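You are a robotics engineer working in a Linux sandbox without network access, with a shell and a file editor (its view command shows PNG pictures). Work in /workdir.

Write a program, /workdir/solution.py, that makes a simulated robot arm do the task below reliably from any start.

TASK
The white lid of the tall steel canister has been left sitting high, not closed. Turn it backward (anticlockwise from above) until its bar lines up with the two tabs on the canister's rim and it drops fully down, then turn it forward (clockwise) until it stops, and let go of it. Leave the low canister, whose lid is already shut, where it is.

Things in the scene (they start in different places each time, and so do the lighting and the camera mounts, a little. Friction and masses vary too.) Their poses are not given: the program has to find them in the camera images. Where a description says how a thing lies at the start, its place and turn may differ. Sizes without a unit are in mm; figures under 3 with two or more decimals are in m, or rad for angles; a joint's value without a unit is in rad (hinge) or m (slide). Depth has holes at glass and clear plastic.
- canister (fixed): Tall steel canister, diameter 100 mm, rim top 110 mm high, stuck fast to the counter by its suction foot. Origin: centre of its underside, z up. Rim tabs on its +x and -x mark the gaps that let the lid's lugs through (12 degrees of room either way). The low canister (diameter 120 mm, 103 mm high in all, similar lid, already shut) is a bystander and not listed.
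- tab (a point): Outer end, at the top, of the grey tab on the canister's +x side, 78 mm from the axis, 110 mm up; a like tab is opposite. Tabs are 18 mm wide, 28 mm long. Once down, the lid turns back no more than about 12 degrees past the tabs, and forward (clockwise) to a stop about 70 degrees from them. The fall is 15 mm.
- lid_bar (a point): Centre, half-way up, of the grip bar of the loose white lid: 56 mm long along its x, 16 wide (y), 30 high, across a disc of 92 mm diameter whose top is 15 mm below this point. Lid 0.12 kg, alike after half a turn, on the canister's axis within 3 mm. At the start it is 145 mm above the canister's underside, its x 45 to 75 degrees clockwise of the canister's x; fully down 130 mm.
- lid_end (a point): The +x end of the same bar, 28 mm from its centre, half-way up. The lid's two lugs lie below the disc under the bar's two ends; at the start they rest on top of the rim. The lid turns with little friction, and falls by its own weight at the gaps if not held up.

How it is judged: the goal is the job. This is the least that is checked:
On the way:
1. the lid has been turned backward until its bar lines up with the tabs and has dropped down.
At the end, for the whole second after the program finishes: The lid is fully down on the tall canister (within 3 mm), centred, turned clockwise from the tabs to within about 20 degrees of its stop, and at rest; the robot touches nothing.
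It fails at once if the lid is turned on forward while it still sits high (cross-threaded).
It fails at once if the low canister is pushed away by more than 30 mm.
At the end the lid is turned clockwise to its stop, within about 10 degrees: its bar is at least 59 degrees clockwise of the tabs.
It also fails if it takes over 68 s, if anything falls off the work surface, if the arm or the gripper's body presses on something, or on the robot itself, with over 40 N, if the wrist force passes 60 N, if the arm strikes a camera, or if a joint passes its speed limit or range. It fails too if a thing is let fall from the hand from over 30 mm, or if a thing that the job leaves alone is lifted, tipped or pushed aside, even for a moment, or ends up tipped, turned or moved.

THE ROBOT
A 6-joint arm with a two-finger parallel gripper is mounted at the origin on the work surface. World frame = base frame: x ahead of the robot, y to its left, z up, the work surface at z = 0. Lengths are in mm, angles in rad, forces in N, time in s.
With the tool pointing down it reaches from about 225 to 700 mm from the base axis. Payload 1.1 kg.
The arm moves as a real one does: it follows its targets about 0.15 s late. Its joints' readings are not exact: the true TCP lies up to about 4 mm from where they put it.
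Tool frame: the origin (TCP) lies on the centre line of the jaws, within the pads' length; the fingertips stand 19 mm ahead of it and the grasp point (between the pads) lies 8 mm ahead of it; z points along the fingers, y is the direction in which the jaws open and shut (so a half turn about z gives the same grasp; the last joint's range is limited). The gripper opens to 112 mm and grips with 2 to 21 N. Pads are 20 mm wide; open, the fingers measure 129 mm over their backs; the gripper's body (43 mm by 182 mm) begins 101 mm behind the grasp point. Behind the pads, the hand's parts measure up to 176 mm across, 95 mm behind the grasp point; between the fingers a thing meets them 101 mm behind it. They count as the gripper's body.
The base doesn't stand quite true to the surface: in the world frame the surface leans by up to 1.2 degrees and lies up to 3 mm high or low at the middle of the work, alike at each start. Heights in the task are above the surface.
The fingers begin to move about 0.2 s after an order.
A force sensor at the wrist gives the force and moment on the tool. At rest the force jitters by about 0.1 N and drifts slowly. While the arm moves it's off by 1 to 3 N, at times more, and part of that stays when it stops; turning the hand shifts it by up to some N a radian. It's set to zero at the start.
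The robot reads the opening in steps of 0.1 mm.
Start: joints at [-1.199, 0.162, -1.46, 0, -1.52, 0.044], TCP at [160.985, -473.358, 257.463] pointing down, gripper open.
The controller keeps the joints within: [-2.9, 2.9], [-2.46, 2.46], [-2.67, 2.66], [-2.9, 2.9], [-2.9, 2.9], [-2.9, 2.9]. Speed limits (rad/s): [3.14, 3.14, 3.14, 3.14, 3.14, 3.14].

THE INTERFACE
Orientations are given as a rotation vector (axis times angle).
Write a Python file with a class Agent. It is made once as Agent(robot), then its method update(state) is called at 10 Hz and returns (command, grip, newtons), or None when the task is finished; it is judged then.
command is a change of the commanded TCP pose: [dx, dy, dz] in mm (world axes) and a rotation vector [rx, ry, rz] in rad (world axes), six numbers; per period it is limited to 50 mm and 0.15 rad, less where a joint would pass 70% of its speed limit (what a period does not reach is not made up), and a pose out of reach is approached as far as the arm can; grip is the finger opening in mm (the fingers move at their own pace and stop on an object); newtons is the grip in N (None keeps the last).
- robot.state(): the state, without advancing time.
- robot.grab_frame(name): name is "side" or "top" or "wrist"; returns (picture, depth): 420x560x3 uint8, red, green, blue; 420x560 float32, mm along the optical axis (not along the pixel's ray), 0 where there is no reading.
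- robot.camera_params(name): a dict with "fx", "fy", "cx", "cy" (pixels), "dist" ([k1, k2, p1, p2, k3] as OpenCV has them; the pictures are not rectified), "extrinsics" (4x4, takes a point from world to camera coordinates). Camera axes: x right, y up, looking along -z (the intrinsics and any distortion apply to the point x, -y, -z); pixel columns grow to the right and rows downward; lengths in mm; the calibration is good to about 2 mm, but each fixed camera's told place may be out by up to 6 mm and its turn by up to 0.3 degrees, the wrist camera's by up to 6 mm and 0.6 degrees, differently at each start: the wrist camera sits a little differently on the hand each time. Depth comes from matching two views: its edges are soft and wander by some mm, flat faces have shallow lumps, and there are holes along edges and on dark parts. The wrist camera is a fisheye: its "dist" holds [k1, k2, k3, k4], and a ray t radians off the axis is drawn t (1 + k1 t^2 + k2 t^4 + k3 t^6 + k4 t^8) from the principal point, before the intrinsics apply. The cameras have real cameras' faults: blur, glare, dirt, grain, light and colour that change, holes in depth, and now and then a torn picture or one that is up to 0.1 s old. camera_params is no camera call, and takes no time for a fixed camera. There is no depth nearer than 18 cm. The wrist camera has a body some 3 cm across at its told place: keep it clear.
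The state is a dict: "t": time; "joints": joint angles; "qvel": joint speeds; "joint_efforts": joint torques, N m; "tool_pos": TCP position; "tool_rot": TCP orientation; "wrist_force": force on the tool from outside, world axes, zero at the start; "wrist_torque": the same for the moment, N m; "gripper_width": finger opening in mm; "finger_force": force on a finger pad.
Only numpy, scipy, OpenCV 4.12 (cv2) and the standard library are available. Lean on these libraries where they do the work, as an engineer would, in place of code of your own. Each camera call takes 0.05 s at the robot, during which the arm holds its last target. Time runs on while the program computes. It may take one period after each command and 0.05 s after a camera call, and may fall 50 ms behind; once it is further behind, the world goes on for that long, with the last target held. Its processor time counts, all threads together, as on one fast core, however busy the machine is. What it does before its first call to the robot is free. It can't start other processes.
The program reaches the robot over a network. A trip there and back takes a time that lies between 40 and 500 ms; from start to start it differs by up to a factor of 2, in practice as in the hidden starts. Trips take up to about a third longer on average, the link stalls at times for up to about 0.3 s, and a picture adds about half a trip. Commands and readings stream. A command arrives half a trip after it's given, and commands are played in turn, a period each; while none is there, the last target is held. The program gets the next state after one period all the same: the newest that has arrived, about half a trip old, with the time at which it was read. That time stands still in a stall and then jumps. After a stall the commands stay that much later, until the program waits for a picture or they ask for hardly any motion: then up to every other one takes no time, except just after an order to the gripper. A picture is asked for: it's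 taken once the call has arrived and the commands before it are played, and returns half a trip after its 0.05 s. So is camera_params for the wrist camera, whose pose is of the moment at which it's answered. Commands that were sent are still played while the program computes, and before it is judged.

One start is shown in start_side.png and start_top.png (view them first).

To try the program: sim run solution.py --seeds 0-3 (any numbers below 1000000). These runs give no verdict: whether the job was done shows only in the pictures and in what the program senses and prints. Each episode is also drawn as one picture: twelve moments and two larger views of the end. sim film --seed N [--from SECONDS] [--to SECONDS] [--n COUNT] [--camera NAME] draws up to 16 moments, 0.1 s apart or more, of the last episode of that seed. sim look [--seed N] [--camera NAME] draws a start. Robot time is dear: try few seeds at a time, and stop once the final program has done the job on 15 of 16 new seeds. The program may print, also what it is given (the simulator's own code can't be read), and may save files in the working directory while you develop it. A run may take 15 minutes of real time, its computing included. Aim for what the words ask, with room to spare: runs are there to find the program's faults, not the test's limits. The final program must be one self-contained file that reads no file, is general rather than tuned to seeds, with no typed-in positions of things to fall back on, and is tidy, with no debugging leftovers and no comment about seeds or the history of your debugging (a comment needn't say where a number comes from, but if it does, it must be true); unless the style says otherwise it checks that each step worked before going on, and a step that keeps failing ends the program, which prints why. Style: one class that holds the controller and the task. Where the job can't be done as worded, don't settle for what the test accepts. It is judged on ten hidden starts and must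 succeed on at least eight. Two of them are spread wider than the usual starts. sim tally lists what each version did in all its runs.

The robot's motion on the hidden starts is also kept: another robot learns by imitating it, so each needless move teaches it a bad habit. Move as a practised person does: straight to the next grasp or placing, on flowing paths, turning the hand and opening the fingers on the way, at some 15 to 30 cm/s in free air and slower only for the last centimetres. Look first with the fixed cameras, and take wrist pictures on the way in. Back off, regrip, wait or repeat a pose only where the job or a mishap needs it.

View /workdir/start_side.png

View /workdir/start_top.png

```bash
cd /workdir; ls -la; sim --help; sim run --help; sim look --help; sim film --help; python3 -c "import cv2,scipy,numpy;print(cv2.__version__,scipy.__version__,numpy.__version__)"; nproc
```

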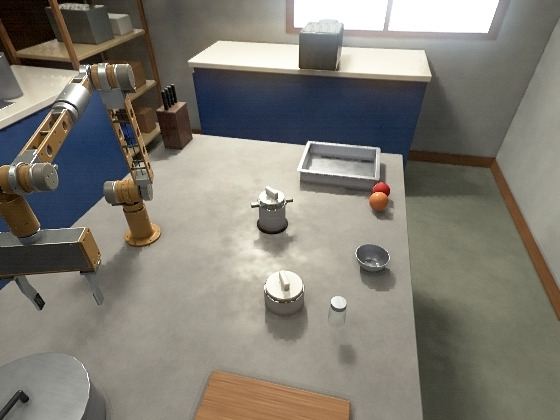

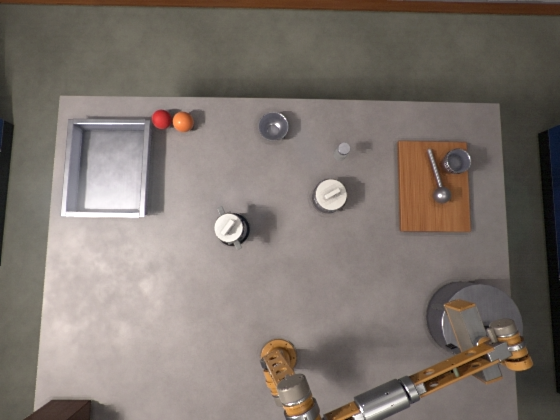

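```text
total 608
drwxr-xr-x  3 agent agent   4096 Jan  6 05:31 .
drwxr-xr-x 23 root  root    4096 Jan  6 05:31 ..
drwxr-xr-x  2 agent agent   4096 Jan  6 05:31 pics
-rw-r--r--  1 agent agent 327993 Jan  1  1970 start_side.png
-rw-r--r--  1 agent agent 277867 Jan  1  1970 start_top.png
usage: sim [-h] {run,look,film,tally} ...

positional arguments:
  {run,look,film,tally}

options:
  -h, --help            show this help message and exit
usage: sim run [-h] [--seeds SEEDS] [--film] program

positional arguments:
  program

options:
  -h, --help     show this help message and exit
  --seeds SEEDS
  --film
usage: sim look [-h] [--seed SEED] [--camera CAMERA]

options:
  -h, --help       show this help message and exit
  --seed SEED
  --camera CAMERA
usage: sim film [-h] [--seed SEED] [--from START] [--to STOP] [--n N]
                [--camera CAMERA]

options:
  -h, --help       show this help message and exit
  --seed SEED
  --from START
  --to STOP
  --n N
  --camera CAMERA
4.12.0 1.16.1 2.3.5
4
```

```bash
cd /workdir; mkdir -p data; cat > cap.py <<'E'
import numpy as np, pickle, time, os
class Agent:
    def __init__(s, robot):
        s.r=robot
    def update(s, st):
        d={'st':st}
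        for n in ('top','side','wrist'):
            d[n]=s.r.grab_frame(n)+(s.r.camera_params(n),)
            print(n,s.r.state()['t'])
        k=len(os.listdir('data'))
        pickle.dump(d,open(f'data/c{k}.pkl','wb'))
        if k==0:
            print(st)
            for n in ('top','side','wrist'): print(n,d[n][2])
        return None
E
sim run cap.py --seeds 0-5; ls data pics; sim look --seed 0 --camera wrist
```

```text
seed 0: ran (3.04 s)
  peaks (forces smoothed over 0.04 s; joint_speed as a share of its limit): {'wrist_N': 0.1, 'joint_speed': 0.0}
  printed:
    top 0.325
    side 0.775
    wrist 1.575
seed 1: ran (4.17 s)
  peaks (forces smoothed over 0.04 s; joint_speed as a share of its limit): {'wrist_N': 0.1, 'joint_speed': 0.0}
  printed:
    top 0.5333
    side 1.1667
    wrist 2.65
seed 2: ran (3.18 s)
  peaks (forces smoothed over 0.04 s; joint_speed as a share of its limit): {'wrist_N': 0.1, 'joint_speed': 0.0}
  printed:
    top 0.35
    side 0.8583
    wrist 1.725
    {'t': 0.0, 'joints': array([-1.20156483,  0.1646781 , -1.45995605,  0.00284827, -1.5237523 ,
            0.0435016 ]), 'qvel': array([-0.00085042, -0.00134677,  0.00265747,  0.00205146,  0.00200517,
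           -0.0025346 ]), 'joint_efforts': array([ 7.20007869e-02, -9.72313864e+00,  9.06394825e+00, -4.38155688e-01,
           -7.03183847e-03, -1.11932771e-02]), 'tool_pos': array([ 160.29476677, -472.64998367,  255.75332022]), 'tool_rot': array([-2.54715107,  1.82846998,  0.00647438]), 'wrist_force': array([0., 0., 0.]), 'wrist_torque': array([-0.00018426,  0.00174373,  0.00131494]), 'finger_force': 0.0, 'gripper_width': 111.60000000000001}
    top {'fx': 343.5075, 'fy': 343.02625, 'cx': 278.00375, 'cy': 209.66625, 'dist': array([-0.05533,  0.06123, -0.00026,  0.00124, -0.02078]), 'extrinsics': array([[ 1.47500211e-02, -9.99778487e-01,  1.50137586e-02,
             1.05417205e+00],
           [ 9.91761427e-01,  1.65393103e-02,  1.27026464e-01,
            -5.39828045e+02],
           [-1.27246643e-01,  1.30164236e-02,  9.91785695e-01,
            -1.20822315e+03],
           [ 0.00000000e+00,  0.00000000e+00,  0.00000000e+00,
             1.00000000e+00]])}
    side {'fx': 351.3125, 'fy': 351.3125, 'cx': 279.84999999999997, 'cy': 224.02500000000003, 'dist': array([0.0427, 0.    , 0.    , 0.    , 0.    ]), 'extrinsics': array([[ 9.75253124e-01,  2.21079562e-01,  2.27418539e-03,
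            -5.27656699e+02],
           [-1.49555271e-01,  6.52090908e-01,  7.43243344e-01,
             1.06798817e-01],
           [ 1.62832937e-01, -7.25190510e-01,  6.69017309e-01,
            -1.29628386e+03],
           [ 0.00000000e+00,  0.00000000e+00,  0.00000000e+00,
             1.00000000e+00]])}
    wrist {'fx': 370.475, 'fy': 371.40833333333336, 'cx': 279.5, 'cy': 209.5, 'dist': array([ 0.36997,  1.08953, -2.08584,  0.91086]), 'extrinsics': array([[-9.47601106e-01, -3.19435805e-01, -3.59306868e-03,
            -1.85872455e+01],
           [ 3.09908447e-01, -9.16492818e-01, -2.52977605e-01,
            -4.49262332e+02],
           [ 7.75170833e-02, -2.40835380e-01,  9.67465463e-01,
            -5.39457352e+02],
           [ 0.00000000e+00,  0.00000000e+00,  0.00000000e+00,
             1.00000000e+00]])}
seed 3: ran (3.28 s)
  peaks (forces smoothed over 0.04 s; joint_speed as a share of its limit): {'wrist_N': 0.1, 'joint_speed': 0.0}
  printed:
    top 0.3917
    side 0.8833
    wrist 1.8167
seed 4: ran (3.66 s)
  peaks (forces smoothed over 0.04 s; joint_speed as a share of its limit): {'wrist_N': 0.1, 'joint_speed': 0.0}
  printed:
    top 0.4583
    side 1.1167
    wrist 2.1917
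seed 5: ran (4.05 s)
  peaks (forces smoothed over 0.04 s; joint_speed as a share of its limit): {'wrist_N': 0.1, 'joint_speed': 0.0}
  printed:
    top 0.5667
    side 1.2833
    wrist 2.525
6 run
data:
c0.pkl
c1.pkl
c2.pkl
c3.pkl
c4.pkl
c5.pkl

pics:
picture: /workdir/pics/look_1.png
```

```bash
cd /workdir; cat > view.py <<'E'
import pickle,numpy as np,cv2,glob
from scipy.spatial.transform import Rotation as R
def cloud(dep,p):
    K=np.array([[p['fx'],0,p['cx']],[0,p['fy'],p['cy']],[0,0,1]])
    v,u=np.mgrid[:420,:560]
    uv=np.stack([u,v],-1).reshape(-1,1,2).astype(float)
    xy=(cv2.fisheye.undistortPoints(uv,K,p['dist']) if len(p['dist'])==4 else cv2.undistortPoints(uv,K,p['dist'])).reshape(420,560,2)
    c=np.stack([xy[...,0]*dep,-xy[...,1]*dep,-dep],-1)
    T=np.linalg.inv(p['extrinsics'])
    return c@T[:3,:3].T+T[:3,3]
if __name__=='__main__':
  rows=[]
  for k in range(6):
    d=pickle.load(open(f'data/c{k}.pkl','rb'))
    im,dep,p=d['top']; P=cloud(dep,p)
    h=cv2.applyColorMap(np.clip((P[...,2]+20)/200*255,0,255).astype(np.uint8),cv2.COLORMAP_TURBO); h[dep==0]=0
    rows.append(np.hstack([im[90:330,130:430,::-1],h[90:330,130:430]]))
    T=np.linalg.inv(d['wrist'][2]['extrinsics']); Rt=R.from_rotvec(d['st']['tool_rot']).as_matrix()
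    print(Rt.T@(T[:3,3]-d['st']['tool_pos']), (Rt.T@T[:3,:3]).round(3).tolist())
    print(np.linalg.inv(p['extrinsics'])[:3,3], np.linalg.inv(d['side'][2]['extrinsics'])[:3,3])
  print(Rt)
  cv2.imwrite('pics/v.png',cv2.resize(np.vstack([np.hstack(rows[i:i+2]) for i in (0,2,4)]),None,fx=1.5,fy=1.5))
E
python3 view.py
```

View /workdir/pics/v.png

View /workdir/pics/look_1.png

```text
[  70.96450605   20.61181415 -152.98001881] [[-0.0, 0.969, 0.246], [1.0, 0.0, 0.001], [0.001, 0.246, -0.969]]
[ 381.62274358   25.7090664  1266.85505386] [ 725.6925246  -823.46828303  868.35695027]
[  70.96342627   20.61037308 -152.97361128] [[-0.0, 0.969, 0.246], [1.0, 0.0, 0.001], [0.001, 0.246, -0.969]]
[ 387.36720467   -1.5085206  1240.09265635] [ 729.39844067 -841.30441713  831.92198999]
[  70.96459648   20.6150939  -152.9847725 ] [[-0.0, 0.969, 0.246], [1.0, 0.0, 0.001], [0.001, 0.246, -0.969]]
[ 394.66159891    8.9022797  1267.40617032] [ 708.95691425 -817.46131325  833.15174747]
[  70.96435144   20.60569518 -152.98329255] [[-0.0, 0.969, 0.246], [1.0, 0.0, 0.001], [0.001, 0.246, -0.969]]
[ 370.12662199    8.816087   1261.49131605] [ 729.14648569 -827.14490313  846.5109838 ]
[  70.96271237   20.60860524 -152.98182856] [[-0.0, 0.969, 0.246], [1.0, 0.0, 0.001], [0.001, 0.246, -0.969]]
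[ 371.22402281   -4.32542231 1264.71345747] [ 744.95830692 -854.45487299  860.53920946]
[  70.96510313   20.60947931 -152.97589876] [[-0.0, 0.969, 0.246], [1.0, 0.0, 0.001], [0.001, 0.246, -0.969]]
[ 379.96824355   20.76348992 1252.56821195] [ 712.24077522 -830.52050256  852.12882691]
[[ 3.19884254e-01 -9.47456610e-01  1.92758442e-04]
 [-9.47431589e-01 -3.19874314e-01  7.33538114e-03]
 [-6.88829687e-03 -2.52909836e-03 -9.99973077e-01]]
```

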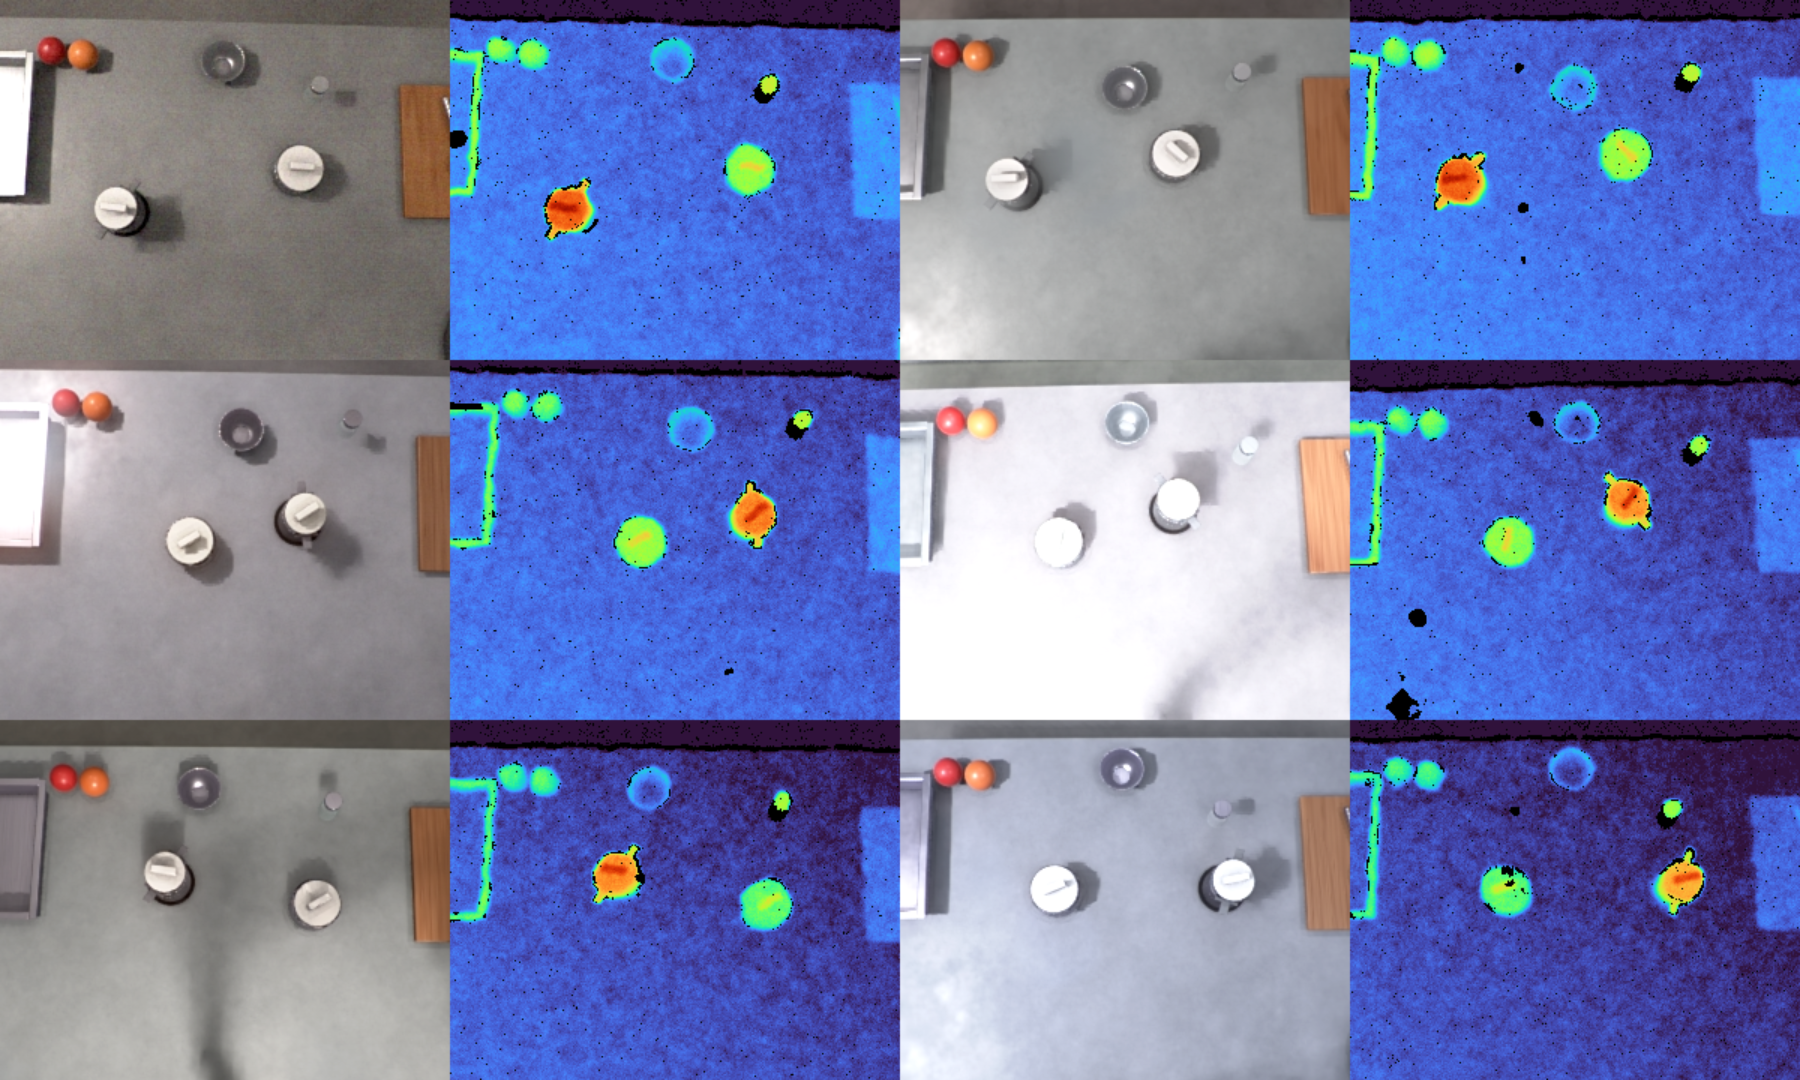

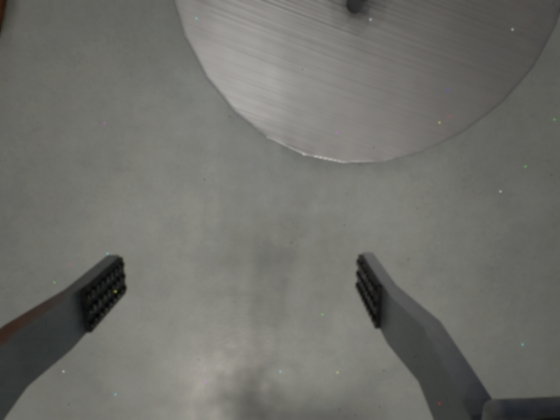

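```bash
cd /workdir; cat > view2.py <<'E'
from view import *
rows=[]
for k in range(6):
    d=pickle.load(open(f'data/c{k}.pkl','rb'))
    im,dep,p=d['wrist']
    Rt=R.from_rotvec(d['st']['tool_rot']).as_matrix()
    K=np.array([[p['fx'],0,p['cx']],[0,p['fy'],p['cy']],[0,0,1]])
    pts=np.array([[x,y,z] for x in(-10,10) for y in (-55.8,55.8) for z in (19,-3)])@Rt.T+d['st']['tool_pos']
    c=(pts@p['extrinsics'][:3,:3].T+p['extrinsics'][:3,3])*[1,-1,-1]
    uv=cv2.fisheye.distortPoints((c[:,:2]/c[:,2:])[:,None],K,p['dist'])[:,0]
    im=cv2.resize(im[...,::-1],None,fx=2,fy=2,interpolation=cv2.INTER_CUBIC)
    for u in uv: cv2.circle(im,tuple((u*2+.5).round().astype(int).tolist()),2,(0,0,255),-1)
    h=cv2.applyColorMap(np.clip((dep-150)/300*255,0,255).astype(np.uint8),cv2.COLORMAP_TURBO); h[dep==0]=0
    h=cv2.resize(h,None,fx=2,fy=2,interpolation=0)
    rows.append(np.hstack([im[460:720,60:900],h[460:720,60:900]]))
    P=cloud(*d['top'][1:]); m=(np.hypot(P[...,0]-150,P[...,1]+600)<150)&(d['top'][1]>0); print(np.percentile(P[m][:,2],[10,30,50]))
cv2.imwrite('pics/v.png',np.vstack(rows))
E
python3 view2.py
```

View /workdir/pics/v.png

```text
[ 0.24223335  5.58215526 87.70917358]
[ 1.82854906  7.29021495 98.26425008]
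[ 0.20844256  6.48855638 95.99612226]
[-6.37974358 -0.14289742 87.69855951]
[-9.40871567 -2.97219712 91.54634685]
[-13.92500798  -8.03265246  85.6722851 ]
```

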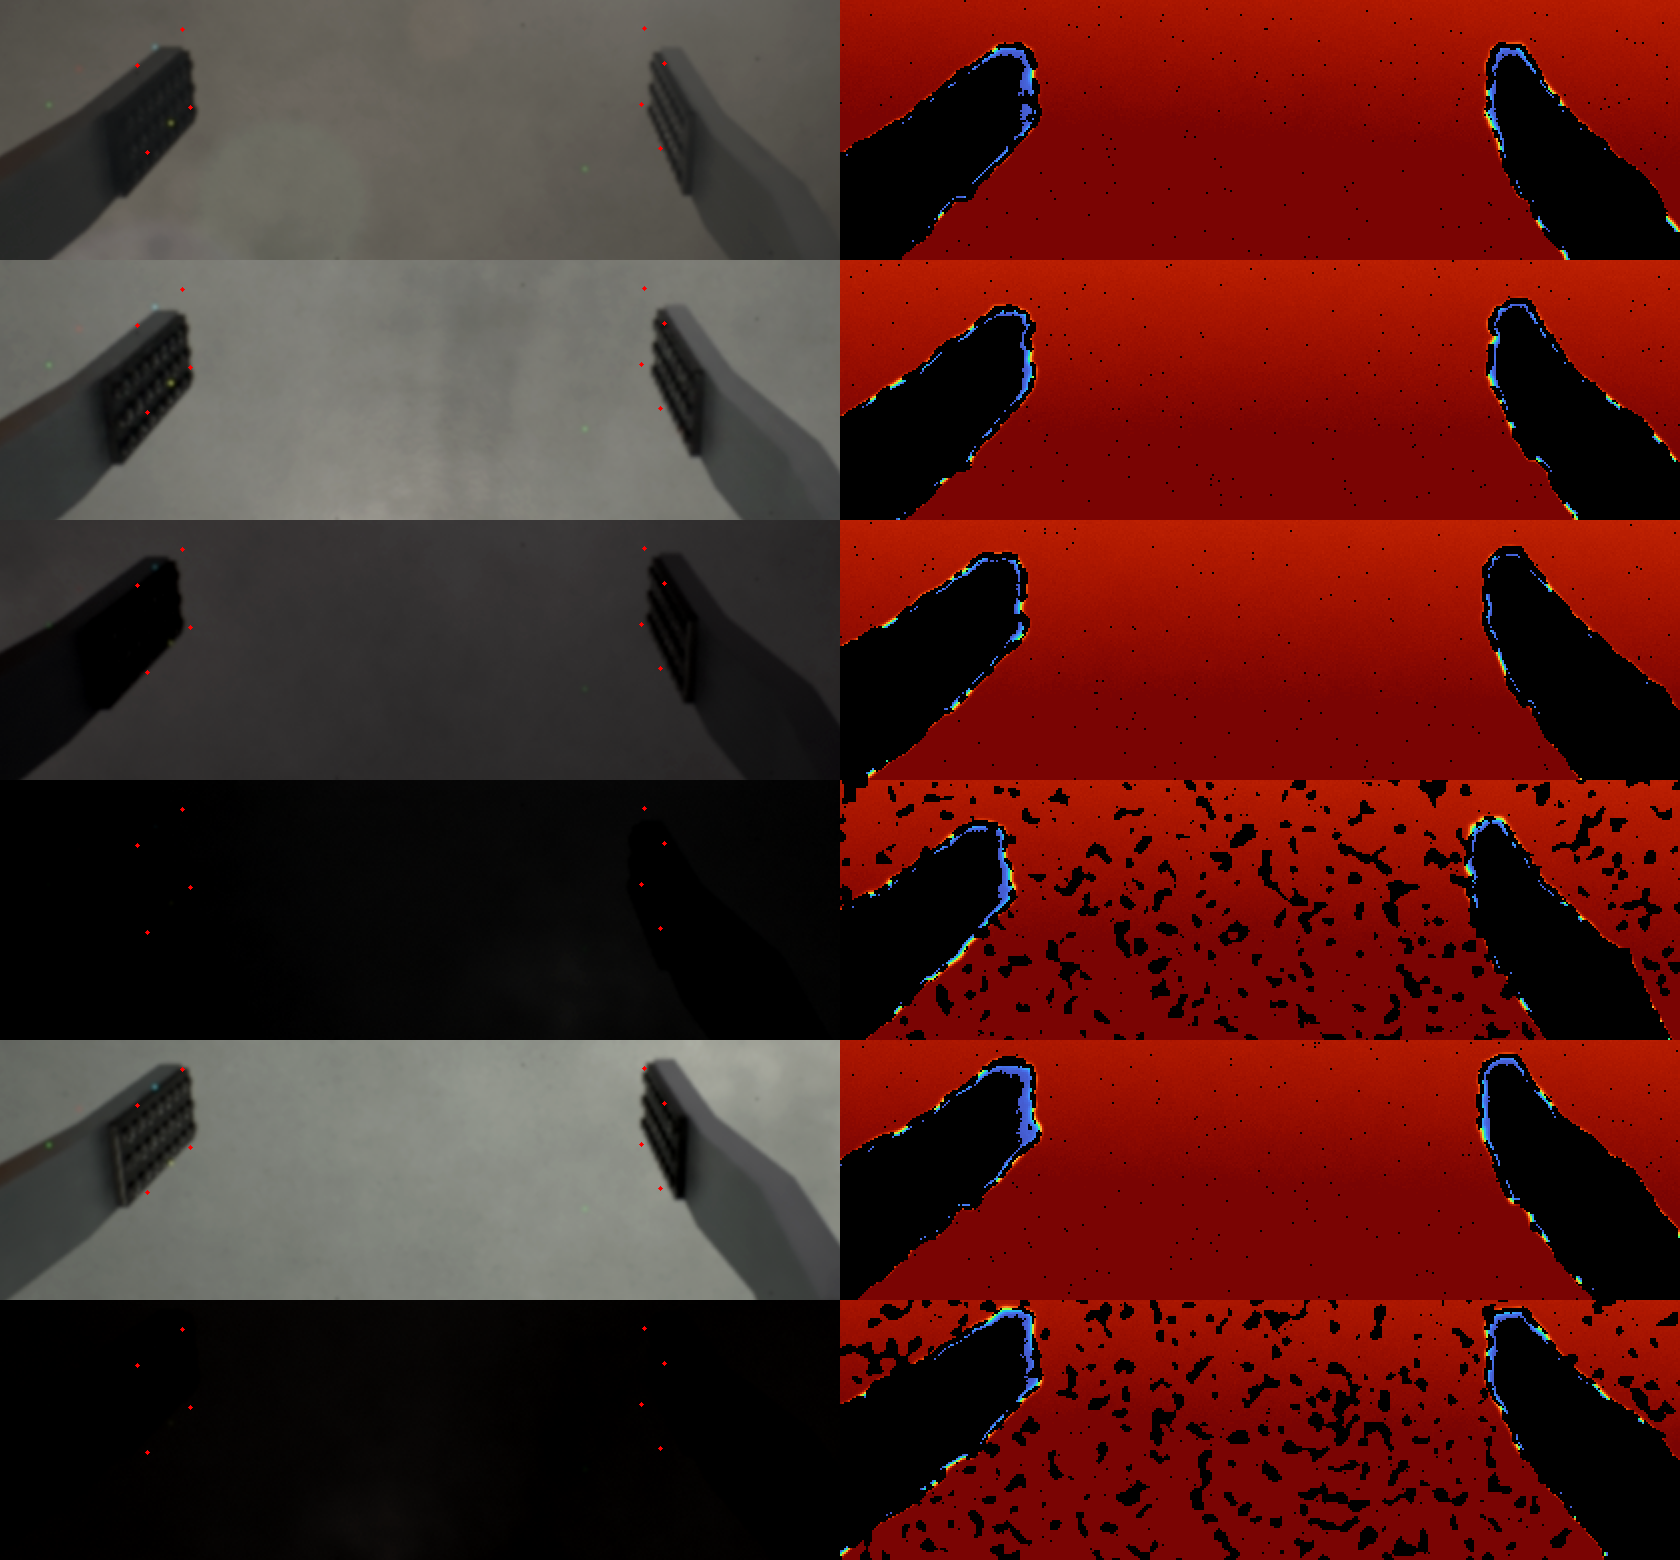

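```bash
cd /workdir; cat > dev1.py <<'E'
import numpy as np, cv2, pickle, os, time
from scipy import ndimage
from scipy.spatial.transform import Rotation as R
DT=0.1
def wrap(a): return (a+np.pi/2)%np.pi-np.pi/2
def cloud(dep,p,T,step=1):
    K=np.array([[p['fx'],0,p['cx']],[0,p['fy'],p['cy']],[0,0,1]])
    v,u=np.mgrid[:420:step,:560:step]; dep=dep[::step,::step]
    uv=np.stack([u,v],-1).reshape(-1,1,2).astype(float)
    xy=(cv2.fisheye.undistortPoints(uv,K,p['dist']) if len(p['dist'])==4 else cv2.undistortPoints(uv,K,p['dist'])).reshape(*dep.shape,2)
    c=np.stack([xy[...,0]*dep,-xy[...,1]*dep,-dep],-1)
    return (c@T[:3,:3].T+T[:3,3])[dep>0]
def surface(P):
    r=np.hypot(P[:,0],P[:,1])
    Q=P[(r<750)&(P[:,0]>100)&(abs(P[:,2])<40)][::7]
    A=np.c_[Q[:,:2],np.ones(len(Q))]; m=np.ones(len(Q),bool)
    for tol in (15,8,6,6):
        c=np.linalg.lstsq(A[m],Q[m,2],rcond=None)[0]; m=abs(A@c-Q[:,2])<tol
    return c
def fit(P,c,z):
    for _ in range(4):
        r=np.hypot(*(P[:,:2]-c).T)
        z=np.median(P[(r<42)&(abs(P[:,2]-z)<15),2])
        D=P[(r<56)&(P[:,2]>z-8)&(P[:,2]<z+38)]
        hull=cv2.convexHull(D[:,:2].astype(np.float32)); M=cv2.moments(hull); c=np.array([M['m10'],M['m01']])/M['m00']
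    B=D[(D[:,2]>z+14)][:,:2]
    w,V=np.linalg.eigh(np.cov(B.T)); bar=np.arctan2(V[1,1],V[0,1])
    d=P[:,:2]-c; r=np.hypot(*d.T)
    t=d[(r>60)&(r<82)&(P[:,2]>z-50)&(P[:,2]<z-5)]
    e=np.exp(2j*np.arctan2(t[:,1],t[:,0])).mean()
    return dict(c=c,z=z,bar=wrap(bar),tab=np.angle(e)/2,q=abs(e),n=len(t),bc=B.mean(0),sd=np.sqrt(w),rad=np.sqrt(M['m00']/np.pi))
def find(P):
    pl=surface(P); h=P[:,2]-P[:,:2]@pl[:2]-pl[2]
    r=np.hypot(P[:,0],P[:,1])
    Q=P[(h>118)&(h<170)&(r>200)&(r<750)]
    H,xe,ye=np.histogram2d(Q[:,0],Q[:,1],bins=np.arange(-800,801,5))
    H=(H>0).astype(np.float32); g=np.hypot(*np.mgrid[-18:19,-18:19])*5
    k=(g<44)/(g<44).sum()-(g>56)*(g<90)/((g>56)*(g<90)).sum()*2
    S=cv2.filter2D(H,-1,k); i,j=np.unravel_index(S.argmax(),S.shape); c=np.array([xe[i],ye[j]])+2.5
    f=fit(P,c,130+c@pl[:2]+pl[2]); f['score']=S.max(); f['h']=f['z']-c@pl[:2]-pl[2]; f['pl']=pl
    return f
def show(f): return ' '.join(f"{k}={np.round(np.degrees(v) if k in('bar','tab') else v,3 if k=='pl' else 1 if k not in('q','score') else 2)}" for k,v in f.items())
def down(y): return R.from_euler('z',y)*R.from_euler('x',np.pi)
def pose(st):
    T=np.eye(4); T[:3,:3]=R.from_rotvec(st['tool_rot']).as_matrix(); T[:3,3]=st['tool_pos']; return T
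class Agent:
    def __init__(s,r):
        s.r=r; s.g=s.task(); s.log=[]; s.d={}; s.grip=112; s.N=8; s.ph=''
    def update(s,st):
        s.st=st
        c=next(s.g,None)
        s.log.append((s.ph,st,s.p.copy(),s.R.as_rotvec()))
        if c is None:
            s.d['log']=s.log; pickle.dump(s.d,open(f"data/r{int(time.time()*1000)%10**8}.pkl",'wb'))
        return c
    def step(s,p,Q):
        c=np.r_[p-s.p,(Q*s.R.inv()).as_rotvec()]; s.p=p.copy(); s.R=Q
        return c,s.grip,s.N
    def move(s,p,Q,T):
        n=int(np.ceil(T/DT)); p0=s.p.copy(); Q0=s.R; w=(Q*Q0.inv()).as_rotvec()
        for i in range(1,n+1):
            u=i/n; u=u**3*(10-15*u+6*u*u)
            yield s.step(p0+(p-p0)*u,R.from_rotvec(w*u)*Q0)
    def hold(s,n):
        for _ in range(n): yield s.step(s.p,s.R)
    def snap(s,k):
        im,dep=s.r.grab_frame('wrist'); st=s.r.state(); s.d[k]=(im,dep,st); return dep,st
    def task(s):
        s.p=s.st['tool_pos'].copy(); s.R=R.from_rotvec(s.st['tool_rot'])
        im,dep=s.r.grab_frame('top'); p=s.r.camera_params('top'); s.d['top']=(im,dep,p)
        wp=s.r.camera_params('wrist'); he=np.linalg.inv(wp['extrinsics']@pose(s.r.state())); s.d['wp']=wp; s.d['he']=he
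        f=find(cloud(dep,p,np.linalg.inv(p['extrinsics']))); print('top',show(f))
        az=np.arctan2(f['c'][1],f['c'][0]); y0=s.R.as_euler('ZYX')[0]
        yaw=min((y for y in f['bar']+np.pi*np.arange(-2,3) if az-y+.5<2.8 and az-y-1.5>-2.8),key=lambda y:abs(y-y0))
        s.grip=50; s.ph='go'
        yield from s.move(np.r_[f['c'],f['z']+85],down(yaw),3.2)
        yield from s.hold(1)
        dep,st=s.snap('hover')
        yield from s.hold(5)
        dep,st=s.snap('hover2')
        g=fit(cloud(dep,wp,pose(st)@he),f['c'],f['z']); print('wr ',show(g)); s.d['f']=f; s.d['g']=g
        print('cmd-meas',s.p-st['tool_pos'])
        yaw+=wrap(g['bar']-yaw); tab=yaw+(g['tab']-yaw)%np.pi
        c=(g['c']+f['c'])/2
        s.ph='down'
        yield from s.move(np.r_[c,g['z']+27],down(yaw),1.2)
        yield from s.hold(3)
        s.snap('pre')
        s.ph='close'; s.grip=0
        yield from s.hold(15)
        s.snap('grip')
        s.ph='back'
        yield from s.move(s.p,down(tab),2)
        yield from s.hold(4)
        s.snap('tab')
        s.ph='lower'
        yield from s.move(s.p-[0,0,16],s.R,1.2)
        yield from s.hold(5)
        s.ph='fwd'
        yield from s.move(s.p,down(tab-np.radians(58)),2)
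        s.ph='creep'
        for i in range(20): yield s.step(s.p,down(tab-np.radians(59+i)))
        yield from s.hold(5)
        s.ph='open'; s.grip=50
        yield from s.hold(10)
        s.snap('open')
        s.ph='up'
        yield from s.move(s.p+[0,0,70],s.R,1.)
        yield from s.hold(3)
        dep,st=s.snap('end')
        e=fit(cloud(dep,wp,pose(st)@he),g['c'],g['z']-15); print('end',show(e)); s.d['tabyaw']=tab
E
python3 - <<'E'
from dev1 import *
for k in range(6):
    d=pickle.load(open(f'data/c{k}.pkl','rb'))
    for n in('top','side'):
        im,dep,p=d[n]; t=time.time(); f=find(cloud(dep,p,np.linalg.inv(p['extrinsics']))); print(n,show(f),round(time.time()-t,2))
E
```

```text
top c=[458.3 242.8] z=139.0 bar=81.7 tab=-31.5 q=0.99 n=32 bc=[460.6 242.1] sd=[ 5.  16.1] rad=41.7 score=0.9900000095367432 h=129.7 pl=[-9.0000e-03  1.2000e-02  1.0673e+01] 0.09
side c=[459.1 254. ] z=131.1 bar=88.4 tab=-35.9 q=0.94 n=28 bc=[462.5 241.3] sd=[ 6.2 16.1] rad=41.5 score=0.5600000023841858 h=131.5 pl=[-0.007  0.014 -0.561] 0.07
top c=[526.2 257.4] z=138.7 bar=-84.0 tab=-40.0 q=0.94 n=49 bc=[527.1 260.4] sd=[ 4.6 14.8] rad=42.1 score=0.9800000190734863 h=129.4 pl=[-1.4000e-02  1.3000e-02  1.3051e+01] 0.07
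side c=[516.8 262.5] z=131.0 bar=-85.9 tab=-41.4 q=0.89 n=37 bc=[523.5 249.1] sd=[ 5.2 15.6] rad=41.8 score=0.6000000238418579 h=128.5 pl=[-0.017  0.014  7.365] 0.07
top c=[ 568.4 -148.4] z=129.8 bar=-46.7 tab=8.3 q=0.99 n=30 bc=[ 568.6 -147.8] sd=[ 4.7 16.1] rad=41.9 score=0.9800000190734863 h=129.3 pl=[-1.20e-02  8.00e-03  8.51e+00] 0.07
side c=[ 570.3 -144.2] z=121.7 bar=-54.7 tab=7.2 q=0.87 n=76 bc=[ 572.  -149.8] sd=[ 4.7 17.3] rad=42.8 score=0.8500000238418579 h=131.0 pl=[-0.012  0.007 -1.731] 0.07
top c=[ 609.2 -103.7] z=125.6 bar=-32.1 tab=35.6 q=0.98 n=44 bc=[ 608.2 -104.7] sd=[ 4.5 16.1] rad=41.2 score=0.9300000071525574 h=128.7 pl=[-0.013  0.017  6.734] 0.07
side c=[ 617.2 -114.3] z=123.2 bar=-25.9 tab=36.5 q=0.95 n=70 bc=[ 616.8 -119. ] sd=[ 6.7 15.6] rad=43.7 score=0.7699999809265137 h=129.7 pl=[-0.015  0.011  3.867] 0.07
top c=[585.8 157.3] z=126.6 bar=83.2 tab=-33.5 q=0.99 n=40 bc=[589.8 156.5] sd=[ 5.2 15.3] rad=42.8 score=0.9700000286102295 h=131.3 pl=[-0.013  0.011  1.294] 0.07
side c=[584.6 163.3] z=128.3 bar=-89.3 tab=-40.0 q=0.68 n=47 bc=[587.4 151.4] sd=[ 5.9 13.9] rad=44.8 score=0.7099999785423279 h=131.3 pl=[-0.015  0.014  3.48 ] 0.07
top c=[ 555.7 -235.9] z=117.0 bar=-78.3 tab=-20.7 q=0.95 n=38 bc=[ 558.8 -237.5] sd=[ 5.1 16.9] rad=41.0 score=0.9200000166893005 h=129.5 pl=[-0.012  0.013 -2.962] 0.06
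side c=[ 554.3 -237.4] z=130.6 bar=-81.6 tab=-17.0 q=0.95 n=73 bc=[ 558.1 -243.2] sd=[ 4.7 16.8] rad=44.0 score=0.9300000071525574 h=129.7 pl=[-0.011  0.014 10.265] 0.07
```

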